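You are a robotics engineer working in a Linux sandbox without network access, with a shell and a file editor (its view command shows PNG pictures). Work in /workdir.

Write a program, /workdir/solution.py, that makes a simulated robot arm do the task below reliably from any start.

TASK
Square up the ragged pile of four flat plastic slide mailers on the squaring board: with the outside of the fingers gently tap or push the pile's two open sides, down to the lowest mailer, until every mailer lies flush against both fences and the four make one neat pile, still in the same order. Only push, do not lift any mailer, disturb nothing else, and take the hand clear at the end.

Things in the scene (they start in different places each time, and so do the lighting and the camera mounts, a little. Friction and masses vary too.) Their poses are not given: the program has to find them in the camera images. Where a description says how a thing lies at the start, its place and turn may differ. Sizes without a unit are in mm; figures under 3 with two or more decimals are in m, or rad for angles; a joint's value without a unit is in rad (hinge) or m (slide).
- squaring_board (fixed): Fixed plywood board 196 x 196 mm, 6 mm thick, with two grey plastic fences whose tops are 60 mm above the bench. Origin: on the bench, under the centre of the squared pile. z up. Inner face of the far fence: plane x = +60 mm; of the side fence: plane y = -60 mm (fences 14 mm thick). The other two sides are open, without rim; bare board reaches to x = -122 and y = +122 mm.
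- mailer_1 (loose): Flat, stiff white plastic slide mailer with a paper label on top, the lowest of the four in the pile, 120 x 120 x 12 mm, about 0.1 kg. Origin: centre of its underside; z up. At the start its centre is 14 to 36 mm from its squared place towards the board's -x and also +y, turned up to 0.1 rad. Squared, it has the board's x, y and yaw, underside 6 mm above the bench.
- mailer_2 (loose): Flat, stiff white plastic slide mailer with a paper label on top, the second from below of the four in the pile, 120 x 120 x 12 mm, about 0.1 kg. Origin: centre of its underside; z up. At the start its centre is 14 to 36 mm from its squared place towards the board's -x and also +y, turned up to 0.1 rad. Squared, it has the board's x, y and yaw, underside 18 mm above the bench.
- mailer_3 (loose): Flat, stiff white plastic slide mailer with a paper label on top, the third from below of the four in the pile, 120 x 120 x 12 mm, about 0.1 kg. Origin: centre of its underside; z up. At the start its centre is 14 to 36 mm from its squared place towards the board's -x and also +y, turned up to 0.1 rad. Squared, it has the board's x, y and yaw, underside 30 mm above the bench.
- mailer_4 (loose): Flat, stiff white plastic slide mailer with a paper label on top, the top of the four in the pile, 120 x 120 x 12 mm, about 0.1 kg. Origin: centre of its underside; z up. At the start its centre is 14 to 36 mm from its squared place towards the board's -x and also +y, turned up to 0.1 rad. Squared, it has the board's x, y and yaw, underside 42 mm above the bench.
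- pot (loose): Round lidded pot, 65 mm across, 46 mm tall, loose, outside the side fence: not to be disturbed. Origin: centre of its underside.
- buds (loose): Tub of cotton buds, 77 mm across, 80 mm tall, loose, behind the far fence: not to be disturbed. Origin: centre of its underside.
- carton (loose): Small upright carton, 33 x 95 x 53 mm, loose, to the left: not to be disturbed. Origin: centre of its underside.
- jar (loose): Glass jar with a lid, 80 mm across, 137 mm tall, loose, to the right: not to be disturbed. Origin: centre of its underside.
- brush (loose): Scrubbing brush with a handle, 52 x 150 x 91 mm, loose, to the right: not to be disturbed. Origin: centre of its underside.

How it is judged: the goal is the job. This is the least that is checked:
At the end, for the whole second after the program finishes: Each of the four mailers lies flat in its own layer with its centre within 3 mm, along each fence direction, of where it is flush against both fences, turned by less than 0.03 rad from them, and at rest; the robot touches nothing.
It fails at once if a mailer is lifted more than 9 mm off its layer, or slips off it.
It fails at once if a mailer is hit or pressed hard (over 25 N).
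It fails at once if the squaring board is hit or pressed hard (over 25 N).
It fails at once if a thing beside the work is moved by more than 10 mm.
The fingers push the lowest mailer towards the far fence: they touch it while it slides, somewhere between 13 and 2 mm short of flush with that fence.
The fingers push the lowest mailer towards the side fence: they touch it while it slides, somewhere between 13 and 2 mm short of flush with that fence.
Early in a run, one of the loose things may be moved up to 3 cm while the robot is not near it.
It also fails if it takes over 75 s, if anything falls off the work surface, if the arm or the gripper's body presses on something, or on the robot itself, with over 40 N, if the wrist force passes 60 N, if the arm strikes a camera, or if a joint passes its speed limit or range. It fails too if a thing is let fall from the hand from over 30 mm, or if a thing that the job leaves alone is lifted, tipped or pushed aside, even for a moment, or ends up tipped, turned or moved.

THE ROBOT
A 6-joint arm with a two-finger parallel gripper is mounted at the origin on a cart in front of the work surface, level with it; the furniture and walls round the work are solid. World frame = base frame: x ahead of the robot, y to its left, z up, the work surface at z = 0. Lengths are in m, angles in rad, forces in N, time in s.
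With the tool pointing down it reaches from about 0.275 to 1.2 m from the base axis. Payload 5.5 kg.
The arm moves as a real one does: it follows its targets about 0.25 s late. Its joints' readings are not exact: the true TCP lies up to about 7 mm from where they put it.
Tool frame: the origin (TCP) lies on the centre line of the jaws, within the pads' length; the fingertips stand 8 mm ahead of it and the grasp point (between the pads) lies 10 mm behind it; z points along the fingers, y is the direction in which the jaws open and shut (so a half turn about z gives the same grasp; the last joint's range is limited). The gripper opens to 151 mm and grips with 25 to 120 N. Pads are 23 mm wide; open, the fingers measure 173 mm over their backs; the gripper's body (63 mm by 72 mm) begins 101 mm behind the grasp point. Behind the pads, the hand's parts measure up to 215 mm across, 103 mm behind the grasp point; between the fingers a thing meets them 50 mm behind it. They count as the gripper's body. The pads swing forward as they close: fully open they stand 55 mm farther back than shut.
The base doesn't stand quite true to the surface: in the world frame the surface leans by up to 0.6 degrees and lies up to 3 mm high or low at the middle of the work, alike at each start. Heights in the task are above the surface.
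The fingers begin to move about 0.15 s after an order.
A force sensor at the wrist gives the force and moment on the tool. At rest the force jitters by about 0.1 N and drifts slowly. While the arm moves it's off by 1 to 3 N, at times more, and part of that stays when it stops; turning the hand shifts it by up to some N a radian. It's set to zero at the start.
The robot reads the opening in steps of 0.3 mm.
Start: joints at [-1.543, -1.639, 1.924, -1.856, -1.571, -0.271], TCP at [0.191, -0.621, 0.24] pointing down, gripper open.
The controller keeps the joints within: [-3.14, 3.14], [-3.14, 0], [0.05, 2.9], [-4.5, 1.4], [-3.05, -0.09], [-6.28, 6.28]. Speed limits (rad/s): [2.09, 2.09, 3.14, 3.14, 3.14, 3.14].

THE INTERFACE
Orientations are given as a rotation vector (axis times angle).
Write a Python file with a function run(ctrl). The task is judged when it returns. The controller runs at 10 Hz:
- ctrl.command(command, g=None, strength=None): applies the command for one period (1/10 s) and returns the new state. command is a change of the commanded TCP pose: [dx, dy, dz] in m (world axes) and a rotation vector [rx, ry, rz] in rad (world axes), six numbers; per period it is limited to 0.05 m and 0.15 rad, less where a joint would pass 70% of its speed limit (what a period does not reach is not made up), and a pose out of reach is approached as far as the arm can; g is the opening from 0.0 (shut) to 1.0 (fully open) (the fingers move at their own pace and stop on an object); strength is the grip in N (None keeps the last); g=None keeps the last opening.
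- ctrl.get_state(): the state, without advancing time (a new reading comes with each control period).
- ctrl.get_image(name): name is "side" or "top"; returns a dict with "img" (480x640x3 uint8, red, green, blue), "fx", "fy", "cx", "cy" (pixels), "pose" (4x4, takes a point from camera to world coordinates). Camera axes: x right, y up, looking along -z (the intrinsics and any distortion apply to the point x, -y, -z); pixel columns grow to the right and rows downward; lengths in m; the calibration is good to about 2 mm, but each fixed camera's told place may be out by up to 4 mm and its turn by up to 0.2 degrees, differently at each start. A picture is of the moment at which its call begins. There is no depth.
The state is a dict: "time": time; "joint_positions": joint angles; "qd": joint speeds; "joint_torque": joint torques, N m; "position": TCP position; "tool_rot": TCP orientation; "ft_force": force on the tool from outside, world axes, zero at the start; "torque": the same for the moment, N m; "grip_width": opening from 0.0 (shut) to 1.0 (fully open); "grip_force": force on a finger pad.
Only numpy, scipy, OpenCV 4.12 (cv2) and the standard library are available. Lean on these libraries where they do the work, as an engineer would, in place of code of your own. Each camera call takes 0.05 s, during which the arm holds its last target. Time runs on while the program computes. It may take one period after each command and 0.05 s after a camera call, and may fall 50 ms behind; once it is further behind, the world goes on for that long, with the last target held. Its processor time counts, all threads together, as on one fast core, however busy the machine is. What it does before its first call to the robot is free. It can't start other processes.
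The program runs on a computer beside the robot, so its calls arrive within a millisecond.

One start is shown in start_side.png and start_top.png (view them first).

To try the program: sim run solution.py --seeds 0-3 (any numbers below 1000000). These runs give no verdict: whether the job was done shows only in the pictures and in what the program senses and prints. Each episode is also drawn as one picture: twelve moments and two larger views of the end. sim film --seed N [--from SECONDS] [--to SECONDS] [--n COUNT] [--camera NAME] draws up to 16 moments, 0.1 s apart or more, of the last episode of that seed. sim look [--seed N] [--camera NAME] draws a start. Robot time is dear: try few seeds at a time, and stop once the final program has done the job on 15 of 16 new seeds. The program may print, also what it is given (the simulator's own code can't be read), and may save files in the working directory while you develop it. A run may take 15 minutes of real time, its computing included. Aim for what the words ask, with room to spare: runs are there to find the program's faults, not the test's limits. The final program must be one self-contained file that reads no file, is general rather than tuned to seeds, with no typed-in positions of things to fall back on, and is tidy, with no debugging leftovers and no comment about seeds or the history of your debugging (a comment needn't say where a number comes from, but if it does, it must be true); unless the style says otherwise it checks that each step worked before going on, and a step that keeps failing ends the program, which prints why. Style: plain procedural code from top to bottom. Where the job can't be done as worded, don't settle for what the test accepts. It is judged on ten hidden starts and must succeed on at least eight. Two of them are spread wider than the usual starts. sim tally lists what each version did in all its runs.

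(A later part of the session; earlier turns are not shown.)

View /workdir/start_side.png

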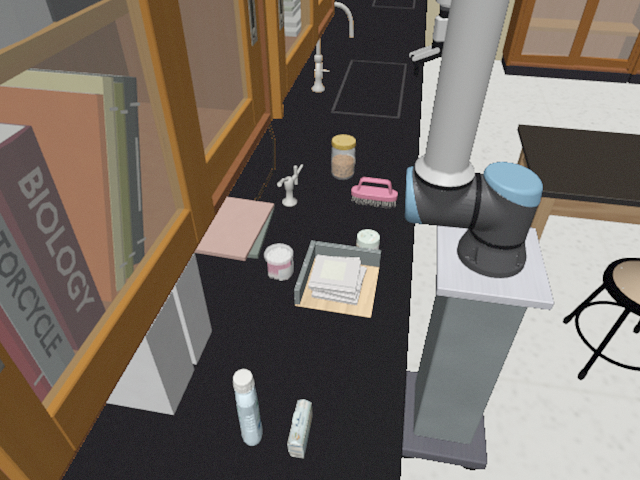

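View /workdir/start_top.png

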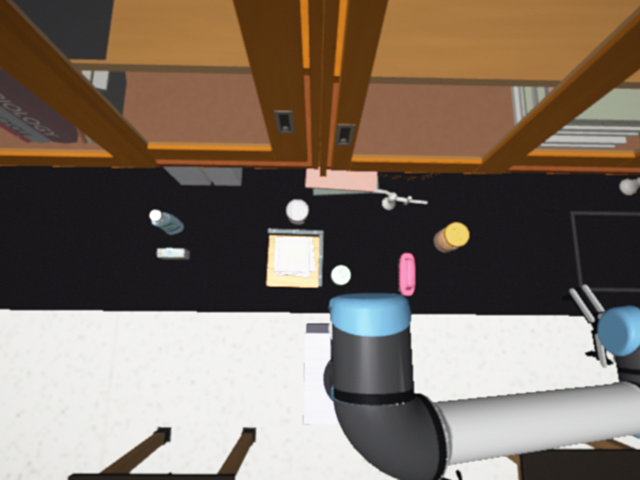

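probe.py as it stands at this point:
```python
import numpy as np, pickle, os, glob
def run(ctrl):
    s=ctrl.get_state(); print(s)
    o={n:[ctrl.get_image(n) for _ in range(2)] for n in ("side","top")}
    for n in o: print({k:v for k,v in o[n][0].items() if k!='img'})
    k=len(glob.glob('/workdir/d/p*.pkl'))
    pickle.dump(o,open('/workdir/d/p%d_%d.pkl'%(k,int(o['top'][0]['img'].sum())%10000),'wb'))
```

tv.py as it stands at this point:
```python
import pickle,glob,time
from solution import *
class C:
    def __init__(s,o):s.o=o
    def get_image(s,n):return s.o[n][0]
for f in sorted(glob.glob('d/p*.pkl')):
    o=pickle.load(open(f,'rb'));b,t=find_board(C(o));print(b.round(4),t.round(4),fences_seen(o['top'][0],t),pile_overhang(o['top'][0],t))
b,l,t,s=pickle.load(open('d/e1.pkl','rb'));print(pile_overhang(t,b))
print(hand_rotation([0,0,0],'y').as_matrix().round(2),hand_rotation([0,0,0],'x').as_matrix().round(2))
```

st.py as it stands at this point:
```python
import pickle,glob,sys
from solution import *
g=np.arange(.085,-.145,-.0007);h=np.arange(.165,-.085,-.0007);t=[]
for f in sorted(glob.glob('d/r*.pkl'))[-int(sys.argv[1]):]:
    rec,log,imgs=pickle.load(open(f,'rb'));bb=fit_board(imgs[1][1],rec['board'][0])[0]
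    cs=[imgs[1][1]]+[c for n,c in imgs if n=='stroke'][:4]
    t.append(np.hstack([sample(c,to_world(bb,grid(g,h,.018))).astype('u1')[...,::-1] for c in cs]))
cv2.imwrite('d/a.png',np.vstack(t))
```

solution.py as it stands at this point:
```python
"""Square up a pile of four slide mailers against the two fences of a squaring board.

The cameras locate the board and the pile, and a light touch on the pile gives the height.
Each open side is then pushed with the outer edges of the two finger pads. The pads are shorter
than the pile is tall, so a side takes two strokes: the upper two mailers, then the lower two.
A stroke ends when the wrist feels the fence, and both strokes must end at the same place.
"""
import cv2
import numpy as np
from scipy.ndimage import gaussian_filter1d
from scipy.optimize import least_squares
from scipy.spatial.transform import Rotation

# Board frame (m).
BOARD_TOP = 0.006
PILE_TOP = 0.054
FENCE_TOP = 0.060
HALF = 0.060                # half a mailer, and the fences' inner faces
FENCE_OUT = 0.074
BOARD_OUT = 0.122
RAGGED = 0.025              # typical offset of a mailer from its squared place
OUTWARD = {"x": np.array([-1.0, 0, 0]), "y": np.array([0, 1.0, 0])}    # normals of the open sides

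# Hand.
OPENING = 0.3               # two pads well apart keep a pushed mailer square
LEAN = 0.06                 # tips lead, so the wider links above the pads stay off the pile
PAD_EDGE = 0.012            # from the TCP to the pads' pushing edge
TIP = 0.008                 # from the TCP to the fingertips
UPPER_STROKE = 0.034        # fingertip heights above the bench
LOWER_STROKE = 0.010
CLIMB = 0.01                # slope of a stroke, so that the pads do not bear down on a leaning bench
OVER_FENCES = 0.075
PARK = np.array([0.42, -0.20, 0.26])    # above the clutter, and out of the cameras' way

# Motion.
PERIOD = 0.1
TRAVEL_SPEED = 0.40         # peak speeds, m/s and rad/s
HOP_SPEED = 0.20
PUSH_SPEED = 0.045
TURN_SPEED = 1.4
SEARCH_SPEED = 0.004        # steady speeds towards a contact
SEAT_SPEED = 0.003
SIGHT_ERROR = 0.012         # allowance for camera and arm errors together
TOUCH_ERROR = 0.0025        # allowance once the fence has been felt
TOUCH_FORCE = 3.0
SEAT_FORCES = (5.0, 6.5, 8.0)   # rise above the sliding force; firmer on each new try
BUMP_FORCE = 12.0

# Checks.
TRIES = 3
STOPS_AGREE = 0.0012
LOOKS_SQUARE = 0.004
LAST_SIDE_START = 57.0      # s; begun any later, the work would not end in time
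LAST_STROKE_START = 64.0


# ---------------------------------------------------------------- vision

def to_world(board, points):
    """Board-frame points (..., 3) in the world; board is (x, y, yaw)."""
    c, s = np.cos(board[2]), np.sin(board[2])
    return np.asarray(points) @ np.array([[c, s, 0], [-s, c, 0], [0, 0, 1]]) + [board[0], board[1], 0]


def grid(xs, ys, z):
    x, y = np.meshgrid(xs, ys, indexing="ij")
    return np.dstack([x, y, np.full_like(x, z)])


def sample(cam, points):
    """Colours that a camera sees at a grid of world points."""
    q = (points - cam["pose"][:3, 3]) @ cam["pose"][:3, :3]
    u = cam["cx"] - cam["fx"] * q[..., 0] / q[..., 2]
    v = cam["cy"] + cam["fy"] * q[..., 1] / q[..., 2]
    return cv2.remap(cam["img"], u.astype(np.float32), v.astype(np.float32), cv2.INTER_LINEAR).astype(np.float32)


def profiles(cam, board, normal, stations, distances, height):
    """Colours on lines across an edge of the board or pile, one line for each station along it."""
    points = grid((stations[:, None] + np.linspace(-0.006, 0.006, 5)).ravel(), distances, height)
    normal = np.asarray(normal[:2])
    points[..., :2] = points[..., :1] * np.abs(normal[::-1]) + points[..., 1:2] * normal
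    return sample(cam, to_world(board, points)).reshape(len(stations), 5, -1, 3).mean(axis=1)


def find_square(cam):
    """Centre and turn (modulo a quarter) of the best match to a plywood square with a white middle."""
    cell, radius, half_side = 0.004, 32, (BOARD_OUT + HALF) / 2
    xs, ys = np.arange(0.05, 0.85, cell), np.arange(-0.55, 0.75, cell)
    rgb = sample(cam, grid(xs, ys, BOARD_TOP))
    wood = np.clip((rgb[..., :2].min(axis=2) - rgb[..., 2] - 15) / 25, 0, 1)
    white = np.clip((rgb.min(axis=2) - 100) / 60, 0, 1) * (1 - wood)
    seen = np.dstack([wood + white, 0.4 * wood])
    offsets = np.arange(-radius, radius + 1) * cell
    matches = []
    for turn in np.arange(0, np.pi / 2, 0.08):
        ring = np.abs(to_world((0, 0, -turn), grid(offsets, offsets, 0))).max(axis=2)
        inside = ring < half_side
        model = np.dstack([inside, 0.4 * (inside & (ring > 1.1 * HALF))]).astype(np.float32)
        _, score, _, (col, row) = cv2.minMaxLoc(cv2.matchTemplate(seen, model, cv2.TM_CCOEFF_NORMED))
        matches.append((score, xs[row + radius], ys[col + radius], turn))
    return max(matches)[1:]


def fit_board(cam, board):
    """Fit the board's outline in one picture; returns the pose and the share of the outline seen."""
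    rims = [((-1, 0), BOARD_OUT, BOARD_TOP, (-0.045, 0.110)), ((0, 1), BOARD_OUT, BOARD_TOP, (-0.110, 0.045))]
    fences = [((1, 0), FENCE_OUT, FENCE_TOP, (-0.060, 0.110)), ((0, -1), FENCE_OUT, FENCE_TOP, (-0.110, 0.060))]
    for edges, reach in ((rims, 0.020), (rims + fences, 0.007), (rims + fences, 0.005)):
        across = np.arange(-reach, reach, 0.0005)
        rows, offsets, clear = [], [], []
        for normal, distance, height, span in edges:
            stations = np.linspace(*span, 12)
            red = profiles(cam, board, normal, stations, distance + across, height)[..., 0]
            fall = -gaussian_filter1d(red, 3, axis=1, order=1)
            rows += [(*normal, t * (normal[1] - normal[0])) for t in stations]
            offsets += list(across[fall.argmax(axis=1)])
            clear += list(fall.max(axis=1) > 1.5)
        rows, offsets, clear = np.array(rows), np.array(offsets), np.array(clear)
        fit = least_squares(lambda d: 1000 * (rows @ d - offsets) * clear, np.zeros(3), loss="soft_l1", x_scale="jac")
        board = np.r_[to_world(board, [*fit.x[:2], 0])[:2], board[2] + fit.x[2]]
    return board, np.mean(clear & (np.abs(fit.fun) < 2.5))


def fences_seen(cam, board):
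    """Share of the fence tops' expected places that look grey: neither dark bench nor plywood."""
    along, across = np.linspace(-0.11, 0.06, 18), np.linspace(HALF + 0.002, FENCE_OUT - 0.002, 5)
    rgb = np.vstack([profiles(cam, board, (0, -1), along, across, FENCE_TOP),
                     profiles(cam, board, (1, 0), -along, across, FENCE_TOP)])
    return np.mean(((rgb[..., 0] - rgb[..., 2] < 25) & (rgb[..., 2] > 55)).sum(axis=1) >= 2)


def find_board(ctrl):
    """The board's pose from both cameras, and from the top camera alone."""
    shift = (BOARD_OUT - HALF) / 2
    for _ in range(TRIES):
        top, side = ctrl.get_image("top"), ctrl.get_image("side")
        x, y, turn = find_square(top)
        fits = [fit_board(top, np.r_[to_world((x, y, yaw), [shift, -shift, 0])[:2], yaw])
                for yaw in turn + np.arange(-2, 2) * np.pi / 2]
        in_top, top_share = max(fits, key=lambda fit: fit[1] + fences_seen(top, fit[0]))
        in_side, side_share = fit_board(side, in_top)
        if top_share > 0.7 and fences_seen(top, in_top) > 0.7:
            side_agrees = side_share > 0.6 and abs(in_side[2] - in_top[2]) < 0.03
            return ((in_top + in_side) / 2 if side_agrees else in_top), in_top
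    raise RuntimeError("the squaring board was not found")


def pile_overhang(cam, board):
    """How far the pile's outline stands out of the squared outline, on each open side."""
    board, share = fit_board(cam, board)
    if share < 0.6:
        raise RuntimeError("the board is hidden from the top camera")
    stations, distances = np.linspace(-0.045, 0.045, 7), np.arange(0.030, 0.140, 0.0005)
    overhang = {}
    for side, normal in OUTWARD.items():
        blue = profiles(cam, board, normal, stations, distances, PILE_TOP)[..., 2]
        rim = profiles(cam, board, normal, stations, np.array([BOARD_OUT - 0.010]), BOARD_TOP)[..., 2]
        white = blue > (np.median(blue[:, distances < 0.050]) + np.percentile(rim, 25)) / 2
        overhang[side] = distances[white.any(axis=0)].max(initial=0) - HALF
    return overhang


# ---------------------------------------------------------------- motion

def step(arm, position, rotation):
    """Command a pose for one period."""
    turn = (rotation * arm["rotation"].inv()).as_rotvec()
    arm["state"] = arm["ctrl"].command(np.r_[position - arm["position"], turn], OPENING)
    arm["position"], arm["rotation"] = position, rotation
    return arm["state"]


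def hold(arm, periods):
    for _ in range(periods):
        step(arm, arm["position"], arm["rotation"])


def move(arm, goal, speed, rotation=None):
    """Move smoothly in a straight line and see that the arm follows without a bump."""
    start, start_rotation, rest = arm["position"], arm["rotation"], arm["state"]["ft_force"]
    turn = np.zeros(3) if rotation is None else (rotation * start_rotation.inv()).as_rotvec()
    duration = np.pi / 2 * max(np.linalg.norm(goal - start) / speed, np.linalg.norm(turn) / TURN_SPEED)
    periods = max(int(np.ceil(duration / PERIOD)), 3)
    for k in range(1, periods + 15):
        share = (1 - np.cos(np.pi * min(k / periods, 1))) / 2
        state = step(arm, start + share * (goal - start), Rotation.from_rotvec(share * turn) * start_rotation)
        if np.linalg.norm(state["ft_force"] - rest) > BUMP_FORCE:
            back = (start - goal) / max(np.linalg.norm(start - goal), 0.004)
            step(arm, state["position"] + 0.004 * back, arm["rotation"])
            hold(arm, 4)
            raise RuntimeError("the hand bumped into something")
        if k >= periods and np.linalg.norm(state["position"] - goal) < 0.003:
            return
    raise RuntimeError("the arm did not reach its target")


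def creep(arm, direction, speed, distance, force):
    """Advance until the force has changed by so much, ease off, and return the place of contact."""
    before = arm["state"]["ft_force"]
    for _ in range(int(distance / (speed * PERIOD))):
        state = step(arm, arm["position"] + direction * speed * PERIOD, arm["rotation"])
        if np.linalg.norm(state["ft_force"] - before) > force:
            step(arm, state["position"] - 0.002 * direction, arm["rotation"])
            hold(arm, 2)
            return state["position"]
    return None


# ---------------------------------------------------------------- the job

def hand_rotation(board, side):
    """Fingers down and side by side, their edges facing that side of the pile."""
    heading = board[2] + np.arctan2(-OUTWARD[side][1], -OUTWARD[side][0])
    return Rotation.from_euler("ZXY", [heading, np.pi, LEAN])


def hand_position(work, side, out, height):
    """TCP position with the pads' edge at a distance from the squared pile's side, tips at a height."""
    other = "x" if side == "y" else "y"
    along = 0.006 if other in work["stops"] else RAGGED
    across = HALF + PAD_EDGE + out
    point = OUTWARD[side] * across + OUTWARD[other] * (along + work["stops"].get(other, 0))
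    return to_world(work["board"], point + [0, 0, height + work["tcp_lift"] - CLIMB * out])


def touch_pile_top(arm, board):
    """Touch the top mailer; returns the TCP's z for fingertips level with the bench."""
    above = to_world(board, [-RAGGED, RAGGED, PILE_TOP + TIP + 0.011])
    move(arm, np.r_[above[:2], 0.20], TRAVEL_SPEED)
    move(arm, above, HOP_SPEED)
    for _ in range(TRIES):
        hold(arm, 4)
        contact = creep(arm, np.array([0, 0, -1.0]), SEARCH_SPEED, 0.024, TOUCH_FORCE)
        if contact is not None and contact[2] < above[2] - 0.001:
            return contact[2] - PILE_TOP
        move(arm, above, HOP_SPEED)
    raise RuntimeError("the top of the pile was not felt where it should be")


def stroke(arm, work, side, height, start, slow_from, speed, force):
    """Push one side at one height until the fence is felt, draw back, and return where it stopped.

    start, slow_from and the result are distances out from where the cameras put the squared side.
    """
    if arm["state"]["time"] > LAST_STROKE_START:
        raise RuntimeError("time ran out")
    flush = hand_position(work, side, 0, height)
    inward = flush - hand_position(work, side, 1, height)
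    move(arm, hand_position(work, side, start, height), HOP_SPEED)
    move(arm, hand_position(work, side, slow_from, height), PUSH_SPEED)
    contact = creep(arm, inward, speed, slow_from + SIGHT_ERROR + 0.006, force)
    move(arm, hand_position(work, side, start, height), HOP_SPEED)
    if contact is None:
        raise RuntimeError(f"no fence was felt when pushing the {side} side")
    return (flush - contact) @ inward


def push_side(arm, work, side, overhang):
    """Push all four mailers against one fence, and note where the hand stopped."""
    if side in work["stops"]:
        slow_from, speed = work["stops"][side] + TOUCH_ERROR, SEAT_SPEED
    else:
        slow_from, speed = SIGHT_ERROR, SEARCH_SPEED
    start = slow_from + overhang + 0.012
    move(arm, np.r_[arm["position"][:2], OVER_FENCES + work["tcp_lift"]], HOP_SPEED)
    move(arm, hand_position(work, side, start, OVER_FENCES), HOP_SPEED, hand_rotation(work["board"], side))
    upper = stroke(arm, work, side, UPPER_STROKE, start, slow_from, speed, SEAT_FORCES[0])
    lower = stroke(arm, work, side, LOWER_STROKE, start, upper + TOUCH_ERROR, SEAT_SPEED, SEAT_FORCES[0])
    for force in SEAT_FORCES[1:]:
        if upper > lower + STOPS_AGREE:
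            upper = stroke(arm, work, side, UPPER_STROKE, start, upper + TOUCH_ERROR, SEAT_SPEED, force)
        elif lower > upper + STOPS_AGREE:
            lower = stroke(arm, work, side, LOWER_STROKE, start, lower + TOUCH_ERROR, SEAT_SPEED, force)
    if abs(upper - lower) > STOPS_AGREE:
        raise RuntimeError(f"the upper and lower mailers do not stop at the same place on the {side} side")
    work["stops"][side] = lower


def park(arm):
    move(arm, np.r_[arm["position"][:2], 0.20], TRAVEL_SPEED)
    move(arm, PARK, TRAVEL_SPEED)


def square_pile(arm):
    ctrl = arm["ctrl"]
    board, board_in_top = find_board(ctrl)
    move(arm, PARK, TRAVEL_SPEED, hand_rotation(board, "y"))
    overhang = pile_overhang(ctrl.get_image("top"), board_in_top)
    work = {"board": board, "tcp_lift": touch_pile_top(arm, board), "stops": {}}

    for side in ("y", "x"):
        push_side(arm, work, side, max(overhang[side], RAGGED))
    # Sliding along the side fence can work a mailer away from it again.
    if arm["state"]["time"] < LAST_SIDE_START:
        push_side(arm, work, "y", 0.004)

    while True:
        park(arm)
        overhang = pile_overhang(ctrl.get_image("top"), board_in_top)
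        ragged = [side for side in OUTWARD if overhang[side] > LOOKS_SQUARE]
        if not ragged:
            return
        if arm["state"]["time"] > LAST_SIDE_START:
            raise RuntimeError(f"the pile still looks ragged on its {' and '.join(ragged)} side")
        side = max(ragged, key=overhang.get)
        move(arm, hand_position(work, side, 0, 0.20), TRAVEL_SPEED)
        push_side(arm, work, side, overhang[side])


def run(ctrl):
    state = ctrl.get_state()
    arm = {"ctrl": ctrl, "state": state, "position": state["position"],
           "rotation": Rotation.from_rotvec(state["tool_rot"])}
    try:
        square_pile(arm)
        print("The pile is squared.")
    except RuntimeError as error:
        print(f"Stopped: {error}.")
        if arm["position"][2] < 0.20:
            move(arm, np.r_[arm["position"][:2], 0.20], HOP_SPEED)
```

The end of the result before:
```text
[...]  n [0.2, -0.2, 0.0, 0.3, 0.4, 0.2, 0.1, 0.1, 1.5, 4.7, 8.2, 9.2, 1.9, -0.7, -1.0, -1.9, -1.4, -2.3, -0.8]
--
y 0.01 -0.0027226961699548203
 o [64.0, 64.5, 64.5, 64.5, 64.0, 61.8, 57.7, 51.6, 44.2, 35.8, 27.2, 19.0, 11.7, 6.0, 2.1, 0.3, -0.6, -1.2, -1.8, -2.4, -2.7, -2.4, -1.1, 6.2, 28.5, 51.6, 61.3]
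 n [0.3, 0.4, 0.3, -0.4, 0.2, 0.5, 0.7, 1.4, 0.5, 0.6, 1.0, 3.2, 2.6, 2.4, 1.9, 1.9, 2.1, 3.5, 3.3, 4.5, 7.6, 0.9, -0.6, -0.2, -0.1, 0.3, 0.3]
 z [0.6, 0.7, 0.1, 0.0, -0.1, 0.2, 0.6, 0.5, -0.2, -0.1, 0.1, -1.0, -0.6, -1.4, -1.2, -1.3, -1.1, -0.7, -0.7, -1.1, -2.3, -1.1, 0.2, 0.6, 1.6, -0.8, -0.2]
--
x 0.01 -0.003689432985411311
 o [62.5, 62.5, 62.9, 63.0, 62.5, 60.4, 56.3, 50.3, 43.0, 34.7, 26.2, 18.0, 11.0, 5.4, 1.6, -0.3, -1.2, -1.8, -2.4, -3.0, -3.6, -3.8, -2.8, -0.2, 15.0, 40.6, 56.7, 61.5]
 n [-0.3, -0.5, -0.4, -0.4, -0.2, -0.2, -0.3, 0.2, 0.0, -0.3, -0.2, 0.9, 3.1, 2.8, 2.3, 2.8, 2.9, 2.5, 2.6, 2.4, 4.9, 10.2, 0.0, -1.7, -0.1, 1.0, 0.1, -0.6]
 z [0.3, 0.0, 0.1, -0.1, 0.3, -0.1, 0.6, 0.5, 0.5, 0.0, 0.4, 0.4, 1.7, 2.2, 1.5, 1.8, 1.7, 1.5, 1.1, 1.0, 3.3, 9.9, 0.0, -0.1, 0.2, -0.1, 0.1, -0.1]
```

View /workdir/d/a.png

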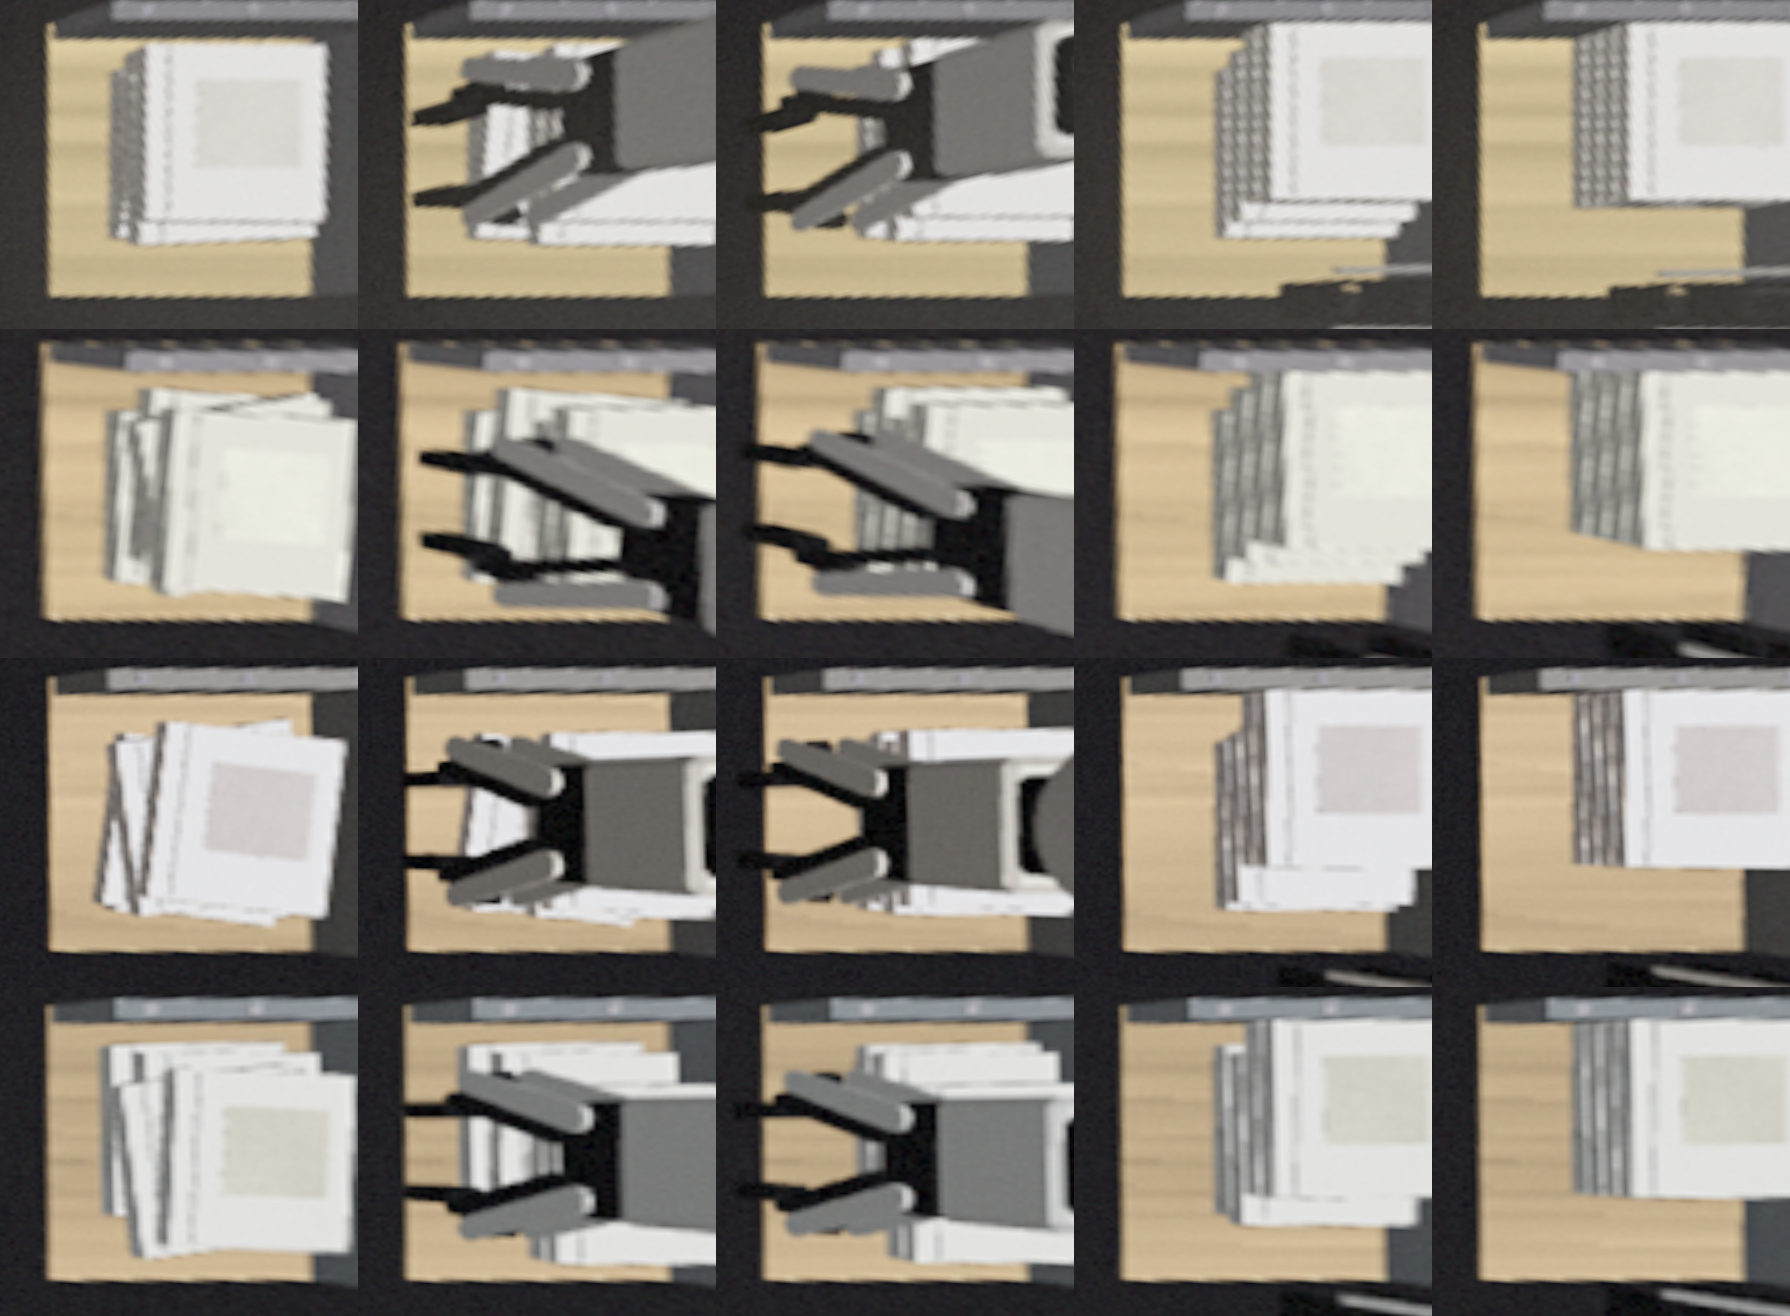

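```bash
cd /workdir; sim run probe.py --seeds 10-33 >/dev/null; cat > tv.py <<'E'
import pickle,glob,time
from solution import *
import solution
class C:
    def __init__(s,o):s.o=o
    def get_image(s,n):return s.o[n][0]
t_=[];g=np.arange(.2,-.22,-.002);h=np.arange(.24,-.18,-.002)
for f in sorted(glob.glob('d/p*.pkl')):
    o=pickle.load(open(f,'rb'));b,t=find_board(C(o));top=o['top'][0]
    print(b.round(3),((t-b)*1000).round(1),'fence %.2f share %.2f %.2f'%(fences_seen(top,t),fit_board(top,t)[1],fit_board(o['side'][0],t)[1]),[round(float(v)*1000) for v in pile_overhang(top,t).values()],'r %.3f'%np.hypot(*to_world(b,[-.14,0,0])[:2]),'xmax %.3f'%to_world(b,[-.025,.14,0])[0])
    im=sample(top,to_world(t,grid(g,h,.006))).astype('u1')[...,::-1].copy();cv2.rectangle(im,(59,63),(157,161),(0,0,255));t_.append(im)
while len(t_)%8:t_.append(t_[0]*0)
cv2.imwrite('d/a.png',np.vstack([np.hstack(t_[i:i+8]) for i in range(0,len(t_),8)]))
rows=[]
for f in sorted(glob.glob('d/r*.pkl')):
    rec,log,imgs=pickle.load(open(f,'rb'));c=[c['img'][150:330,120:520,::-1] for n,c in imgs if n.startswith('top')]
    rows.append(np.hstack([c[0],cv2.absdiff(c[0],c[1]),cv2.absdiff(c[1],c[2])]))
cv2.imwrite('d/b.png',np.vstack(rows))
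E
python3 tv.py
```

View /workdir/d/a.png

View /workdir/d/b.png

```text
[ 0.478  0.141 -0.139] [ 2.8 -6.4  0.4] fence 1.00 share 1.00 0.94 [35, 37] r 0.375 xmax 0.472
[0.458 0.043 0.579] [-1.9 -0.5 -0.8] fence 1.00 share 0.98 0.92 [37, 36] r 0.343 xmax 0.361
[ 0.469  0.178 -0.112] [ 0.9 -4.1  1.6] fence 1.00 share 1.00 0.98 [30, 41] r 0.383 xmax 0.460
[0.449 0.063 0.147] [-4.  -3.2 -1.4] fence 1.00 share 1.00 0.98 [41, 37] r 0.313 xmax 0.404
[0.458 0.035 0.162] [-1.1  1.1  1.4] fence 1.00 share 1.00 0.92 [36, 37] r 0.321 xmax 0.411
[ 0.434  0.168 -0.08 ] [ 0.  -1.9  0.2] fence 1.00 share 1.00 0.96 [30, 34] r 0.345 xmax 0.420
[ 0.389  0.324 -0.098] [-1.9 -0.9  0.1] fence 1.00 share 1.00 0.94 [35, 31] r 0.420 xmax 0.377
[0.435 0.129 0.296] [-3.1 -1.7  1.9] fence 1.00 share 1.00 0.92 [35, 28] r 0.313 xmax 0.370
[ 0.382  0.229 -0.076] [ 2.5 -1.   0.9] fence 1.00 share 1.00 0.98 [35, 31] r 0.341 xmax 0.368
[0.466 0.055 0.403] [ 0.5 -4.2  0.9] fence 1.00 share 1.00 0.94 [45, 44] r 0.337 xmax 0.388
[ 0.483  0.283 -0.056] [ 1.  -5.3 -2.5] fence 1.00 share 1.00 0.94 [37, 30] r 0.450 xmax 0.466
[0.466 0.219 0.654] [-1.1  1.   1.2] fence 1.00 share 1.00 0.94 [36, 34] r 0.379 xmax 0.360
[0.407 0.234 0.28 ] [-1.5  0.4  3.7] fence 1.00 share 1.00 1.00 [40, 34] r 0.335 xmax 0.344
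[0.46  0.085 0.162] [-1.1 -5.3  3.9] fence 1.00 share 1.00 0.90 [43, 36] r 0.328 xmax 0.413
[0.476 0.211 0.452] [-3.1  0.4 -1.4] fence 1.00 share 1.00 0.94 [34, 37] r 0.381 xmax 0.392
[0.483 0.162 0.126] [ 3.3 -2.   0.5] fence 1.00 share 1.00 1.00 [39, 36] r 0.373 xmax 0.440
[ 0.409  0.269 -0.123] [ 1.4 -0.7  0.5] fence 1.00 share 1.00 0.96 [42, 29] r 0.394 xmax 0.402
[0.46  0.179 0.078] [-1.7 -4.9  2.3] fence 1.00 share 1.00 0.92 [41, 34] r 0.362 xmax 0.424
[0.408 0.272 0.355] [-3.8 -3.9  1.4] fence 1.00 share 1.00 0.96 [32, 34] r 0.356 xmax 0.336
[0.461 0.014 0.251] [0.9 1.7 0. ] fence 1.00 share 1.00 0.94 [32, 24] r 0.326 xmax 0.402
[0.398 0.257 0.066] [ 0.1 -4.4  0.2] fence 1.00 share 1.00 0.96 [42, 27] r 0.358 xmax 0.364
[0.463 0.174 0.124] [-0.2  0.8  0.1] fence 1.00 share 1.00 0.98 [31, 38] r 0.360 xmax 0.421
[0.456 0.041 0.343] [ 0.2 -1.5  2.2] fence 1.00 share 1.00 0.90 [39, 37] r 0.325 xmax 0.386
[ 0.468  0.177 -0.073] [-0.8 -6.5  1.3] fence 1.00 share 1.00 0.92 [40, 34] r 0.378 xmax 0.453
[0.384 0.327 0.091] [-0.  -2.9 -1.4] fence 1.00 share 1.00 1.00 [44, 41] r 0.398 xmax 0.346
[ 0.386  0.255 -0.083] [-2.3 -0.3 -2.4] fence 1.00 share 1.00 0.94 [29, 36] r 0.363 xmax 0.372
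[0.367 0.369 0.002] [-1.1 -1.1 -0.8] fence 1.00 share 1.00 0.96 [36, 38] r 0.433 xmax 0.342
[ 0.456  0.093 -0.125] [-6.7 -3.  -0.2] fence 1.00 share 1.00 0.90 [39, 33] r 0.336 xmax 0.448
[0.405 0.268 0.07 ] [ 4.5 -0.4  1.1] fence 1.00 share 1.00 0.94 [40, 34] r 0.370 xmax 0.370
[0.387 0.275 0.389] [ 0.2 -4.8 -1.1] fence 1.00 share 1.00 0.94 [42, 33] r 0.340 xmax 0.310
```

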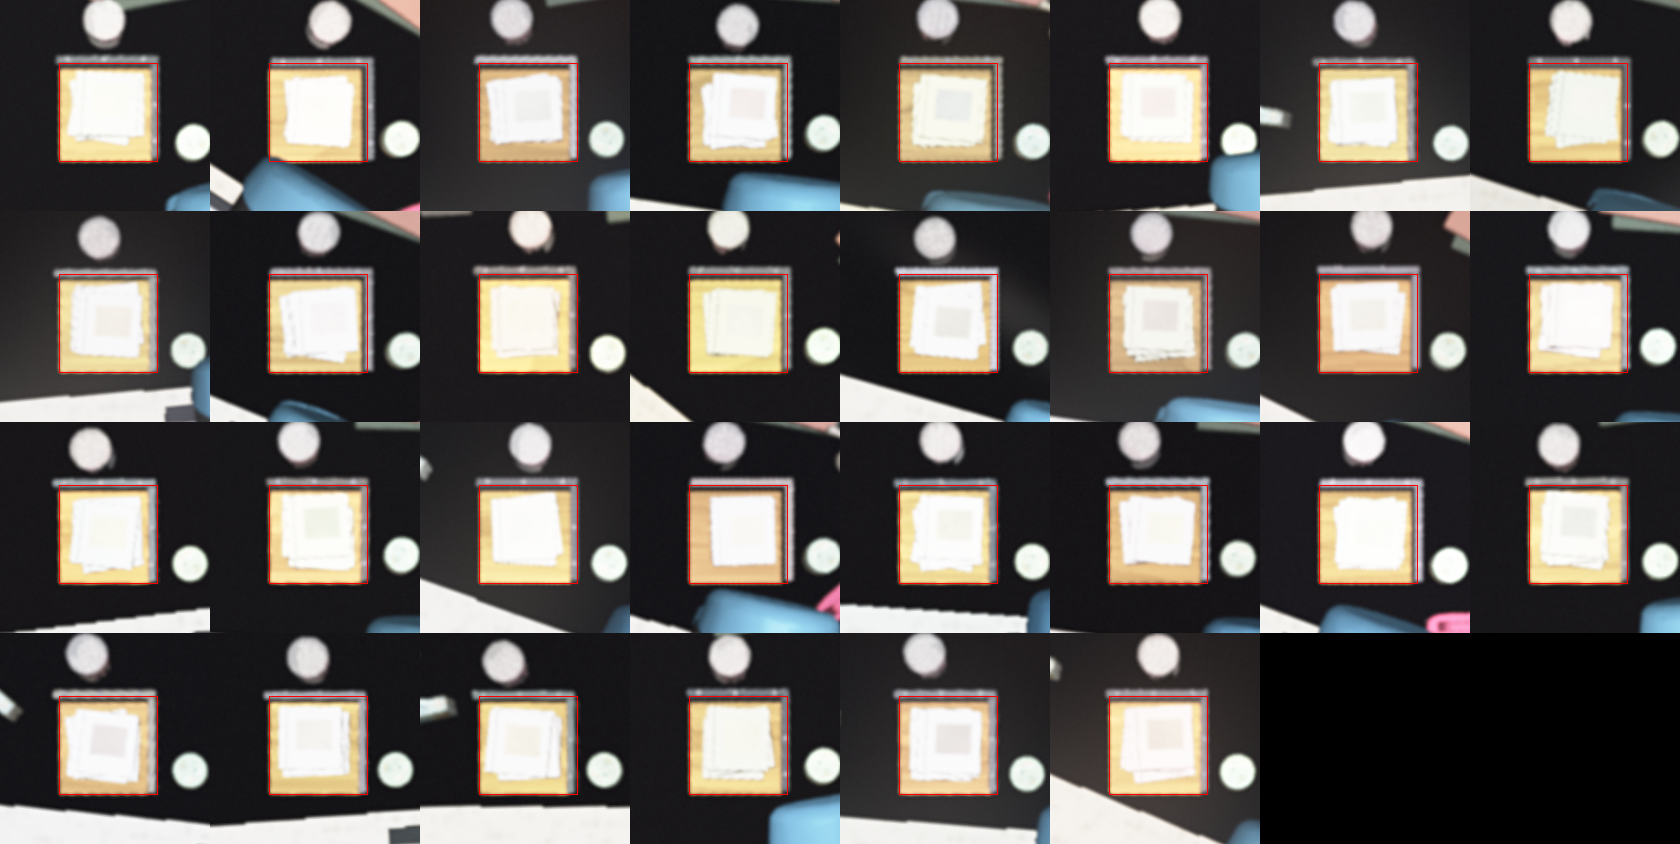

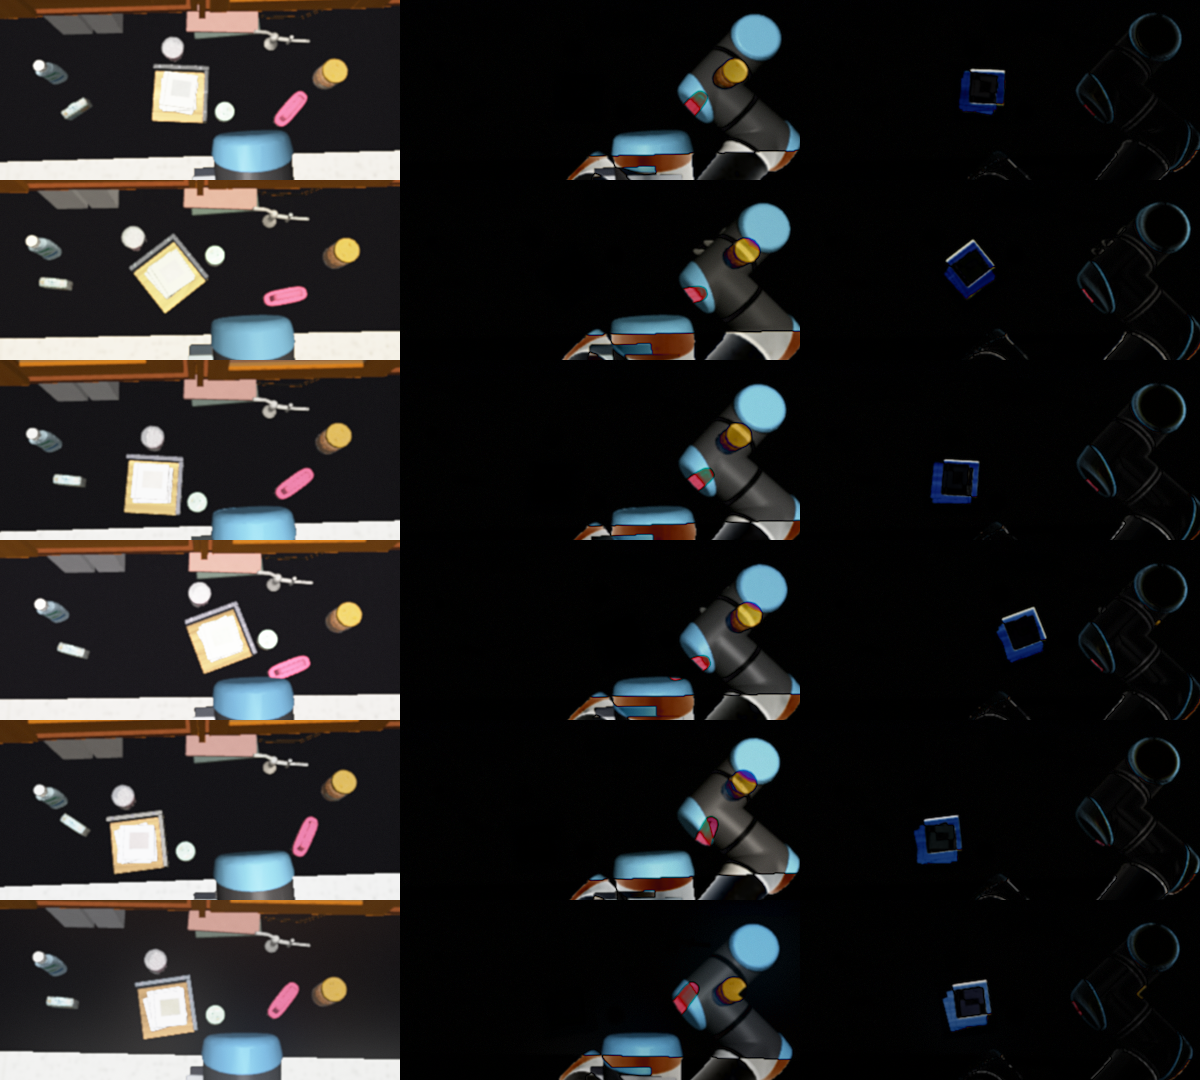

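```bash
cd /workdir; python3 - <<'E'
s=open('solution.py').read()
def rep(a,b):
    global s
    assert s.count(a)==1,a
    s=s.replace(a,b)
rep("# slope of a stroke, so that the pads do not bear down on a leaning bench","# slope of a stroke; keeps the grippy pads from bearing down on a mailer")
rep("PARK = np.array([0.42, -0.20, 0.26])    # above the clutter, and out of the cameras' way","TRAVEL_HEIGHT = 0.20\nPARK = np.array([0.42, -0.24, 0.26])    # hand above the clutter, arm out of the cameras' way")
rep("SEAT_SPEED = 0.003","SEAT_SPEED = 0.002")
rep("TOUCH_ERROR = 0.0025 ","TOUCH_ERROR = 0.002  ")
rep("overhang + 0.012","overhang + 0.007")
rep("LAST_SIDE_START = 57.0 ","LAST_SIDE_START = 56.0 ")
rep("    move(arm, np.r_[above[:2], 0.20], TRAVEL_SPEED)",'    move(arm, np.r_[above[:2], TRAVEL_HEIGHT], TRAVEL_SPEED, hand_rotation(board, "y"))')
rep('''def hand_rotation(board, side):
    """Fingers down and side by side, their edges facing that side of the pile."""
    heading = board[2] +''','''def hand_rotation(yaw, side):
    """Fingers down and side by side, their edges facing that side of a pile with this yaw."""
    heading = yaw +''')
rep('hand_rotation(board, "y"))\n    move(arm, above','hand_rotation(board[2], "y"))\n    move(arm, above')
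rep('hand_rotation(work["board"], side)','hand_rotation(work["board"][2], side)')
rep('''    work["stops"][side] = lower
''','''    work["stops"][side] = lower
    print(f"Pushed the {side} side home; upper and lower strokes ended {1000 * abs(upper - lower):.1f} mm apart.")
''')
rep('''def creep(''','''def rise(arm, height):
    move(arm, np.r_[arm["position"][:2], height], HOP_SPEED)


def creep(''')
rep('''    move(arm, np.r_[arm["position"][:2], OVER_FENCES + work["tcp_lift"]], HOP_SPEED)''','''    rise(arm, OVER_FENCES + work["tcp_lift"])''')
s=s[:s.index("def park")]+'''def square_pile(arm):
    ctrl = arm["ctrl"]
    move(arm, PARK, TRAVEL_SPEED, hand_rotation(0, "y"))
    board, board_in_top = find_board(ctrl)
    overhang = pile_overhang(ctrl.get_image("top"), board_in_top)
    work = {"board": board, "tcp_lift": touch_pile_top(arm, board), "stops": {}}

    for side in ("y", "x"):
        push_side(arm, work, side, max(overhang[side], RAGGED))
    # Sliding along the side fence can work a mailer away from it again.
    if arm["state"]["time"] < LAST_SIDE_START:
        push_side(arm, work, "y", 0.008)

    rise(arm, TRAVEL_HEIGHT)
    move(arm, PARK, TRAVEL_SPEED)
    worst = max(pile_overhang(ctrl.get_image("top"), board_in_top).values())
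    if worst > LOOKS_SQUARE:
        raise RuntimeError(f"the pile still seems to stand out by {1000 * worst:.1f} mm")
    print(f"The pile is squared; its outline is within {1000 * abs(worst):.1f} mm in the top picture.")


def run(ctrl):
    state = ctrl.get_state()
    arm = {"ctrl": ctrl, "state": state, "position": state["position"],
           "rotation": Rotation.from_rotvec(state["tool_rot"])}
    try:
        square_pile(arm)
    except RuntimeError as error:
        print(f"Stopped: {error}.")
        rise(arm, max(arm["position"][2], TRAVEL_HEIGHT))
'''
rep('''    work = {"board": board,''','''    # stops: for each side already pushed, where the pads met the squared pile.
    work = {"board": board,''')
open('solution.py','w').write(s)
w=open('wrap.txt').read()
w=w.replace("_log.append((p,s));return s","""_log.append((p,s))
    if _rec.get('w') and (s['position']-_rec['w'][0])@_rec['w'][1]<_rec['w'][2]:
        _imgs.append(('mid',arm['ctrl'].get_image('side')));print('  snap at %.1f'%(1000*((s['position']-_rec['w'][0])@_rec['w'][1]-_rec['w'][2]+.012)));_rec['w']=None
    return s""").replace("    k=len(_log);","""    if height<.02 and side not in work['stops']:_rec['w']=(hand_position(work,side,0,height),to_world((0,0,work['board'][2]),OUTWARD[side]),a[0]+.010)
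    k=len(_log);""")
open('wrap.txt','w').write(w)
E
cat solution.py wrap.txt > dev.py; sim run dev.py --seeds 10-13
cat > st.py <<'E'
import pickle,glob,sys
from solution import *
g=np.arange(.085,-.135,-.0006);h=np.arange(.135,-.035,-.0006);t=[]
for f in sorted(glob.glob('d/r*.pkl'))[-int(sys.argv[1]):]:
    rec,log,imgs=pickle.load(open(f,'rb'));bb=fit_board(imgs[1][1],rec['board'][0])[0]
    cs=[c for n,c in imgs if n in('stroke','mid')];cs=[imgs[1][1],cs[0],cs[1],cs[3],cs[4],imgs[-1][1]]
    t.append(np.hstack([sample(c,to_world(bb,grid(g,h,.018))).astype('u1')[...,::-1] for c in cs]))
cv2.imwrite('d/a.png',np.vstack(t))
E
python3 st.py 4
```

View /workdir/d/a.png

```text
seed 10: ran (59.23 s, 0.17 s of it while the program computed)
  peaks (forces smoothed over 0.04 s; joint_speed as a share of its limit): {'wrist_N': 10.27, 'joint_speed': 0.53}
  printed:
    board [0.3867 0.2754 0.3889] top-avg [ 0.2 -4.8 -0.8]
    overhang {'x': 42.0, 'y': 33.0}
    lift 6.3 t 10.6
    y h34 start 52 stop -5.85 t 20.7 slide 2.2 peak 7.8 q3 2.43
      snap at 9.1
    y h10 start 52 stop -6.0 t 26.2 slide 2.9 peak 8.4 q3 2.46
    Pushed the y side home; upper and lower strokes ended 0.1 mm apart.
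    x h34 start 61 stop -1.47 t 36.8 slide 2.4 peak 11.2 q3 2.66
      snap at 11.3
    x h10 start 61 stop -1.66 t 42.5 slide 3.2 peak 7.5 q3 2.69
    Pushed the x side home; upper and lower strokes ended 0.2 mm apart.
    y h34 start 11 stop -5.79 t 49.2 slide 1.7 peak 4.6 q3 2.40
    y h10 start 11 stop -5.93 t 53.0 slide 1.2 peak 5.6 q3 2.43
    Pushed the y side home; upper and lower strokes ended 0.1 mm apart.
    overhang {'x': 4.5, 'y': 1.0}
    Stopped: the pile still seems to stand out by 4.5 mm.
seed 11: ran (56.62 s, 0.17 s of it while the program computed)
  peaks (forces smoothed over 0.04 s; joint_speed as a share of its limit): {'wrist_N': 11.89, 'joint_speed': 0.51}
  printed:
    board [ 0.4558  0.0933 -0.1249] top-avg [-6.7 -3.  -0.2]
    overhang {'x': 38.5, 'y': 32.0}
    lift 7.0 t 9.8
    y h34 start 51 stop -2.17 t 19.0 slide 2.4 peak 7.7 q3 2.43
      snap at 9.8
    y h10 start 51 stop -2.04 t 24.1 slide 3.0 peak 6.4 q3 2.46
    Pushed the y side home; upper and lower strokes ended 0.1 mm apart.
    x h34 start 58 stop -3.06 t 35.0 slide 2.6 peak 10.8 q3 2.65
      snap at 11.8
    x h10 start 58 stop -3.33 t 40.6 slide 4.4 peak 10.6 q3 2.69
    Pushed the x side home; upper and lower strokes ended 0.3 mm apart.
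    y h34 start 15 stop -2.28 t 47.6 slide 2.2 peak 6.3 q3 2.40
    y h10 start 15 stop -2.22 t 51.3 slide 2.3 peak 5.5 q3 2.42
    Pushed the y side home; upper and lower strokes ended 0.1 mm apart.
    overhang {'x': 2.0, 'y': 1.5}
    The pile is squared; its outline is within 2.0 mm in the top picture.
seed 12: ran (58.95 s, 0.2 s of it while the program computed)
  peaks (forces smoothed over 0.04 s; joint_speed as a share of its limit): {'wrist_N': 13.06, 'joint_speed': 0.48}
  printed:
    board [0.3673 0.3686 0.0021] top-avg [-1.1 -1.1 -0.5]
    overhang {'x': 36.0, 'y': 38.0}
    lift 6.1 t 11.1
    y h34 start 57 stop -1.48 t 20.2 slide 3.1 peak 6.9 q3 2.28
      snap at 9.1
    y h10 start 57 stop -1.5 t 25.6 slide 4.6 peak 7.8 q3 2.30
    Pushed the y side home; upper and lower strokes ended 0.0 mm apart.
    x h34 start 55 stop -2.8 t 36.5 slide 2.2 peak 13.2 q3 2.51
      snap at 9.2
    x h10 start 55 stop -2.88 t 42.0 slide 4.9 peak 11.7 q3 2.54
    Pushed the x side home; upper and lower strokes ended 0.1 mm apart.
    y h34 start 16 stop -1.6 t 49.0 slide 2.4 peak 5.8 q3 2.25
    y h10 start 16 stop -1.54 t 52.6 slide 1.3 peak 5.0 q3 2.28
    Pushed the y side home; upper and lower strokes ended 0.1 mm apart.
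    overhang {'x': 0.5, 'y': 2.5}
    The pile is squared; its outline is within 2.5 mm in the top picture.
seed 13: ran (57.55 s, 0.2 s of it while the program computed)
  peaks (forces smoothed over 0.04 s; joint_speed as a share of its limit): {'wrist_N': 11.87, 'joint_speed': 0.48}
  printed:
    board [0.4052 0.2675 0.071 ] top-avg [ 4.5 -0.4  1.4]
    overhang {'x': 40.0, 'y': 33.5}
    lift 6.4 t 10.6
    y h34 start 53 stop -0.93 t 19.6 slide 2.1 peak 7.9 q3 2.37
      snap at 9.8
    y h10 start 53 stop -0.95 t 24.8 slide 3.3 peak 7.7 q3 2.39
    Pushed the y side home; upper and lower strokes ended 0.0 mm apart.
    x h34 start 59 stop -2.19 t 35.5 slide 3.0 peak 12.7 q3 2.61
      snap at 11.9
    x h10 start 59 stop -2.39 t 41.1 slide 3.2 peak 10.0 q3 2.64
    Pushed the x side home; upper and lower strokes ended 0.2 mm apart.
    y h34 start 16 stop -0.88 t 48.0 slide 1.6 peak 6.0 q3 2.34
    y h10 start 16 stop -0.88 t 51.6 slide 1.4 peak 5.4 q3 2.37
    Pushed the y side home; upper and lower strokes ended 0.0 mm apart.
    overhang {'x': 0.0, 'y': 2.5}
    The pile is squared; its outline is within 2.5 mm in the top picture.
seed 10 drawn, picture: /workdir/pics/film_44_10.png
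seed 11 drawn, picture: /workdir/pics/film_44_11.png
seed 12 drawn, picture: /workdir/pics/film_44_12.png
seed 13 drawn, picture: /workdir/pics/film_44_13.png
4 run
```

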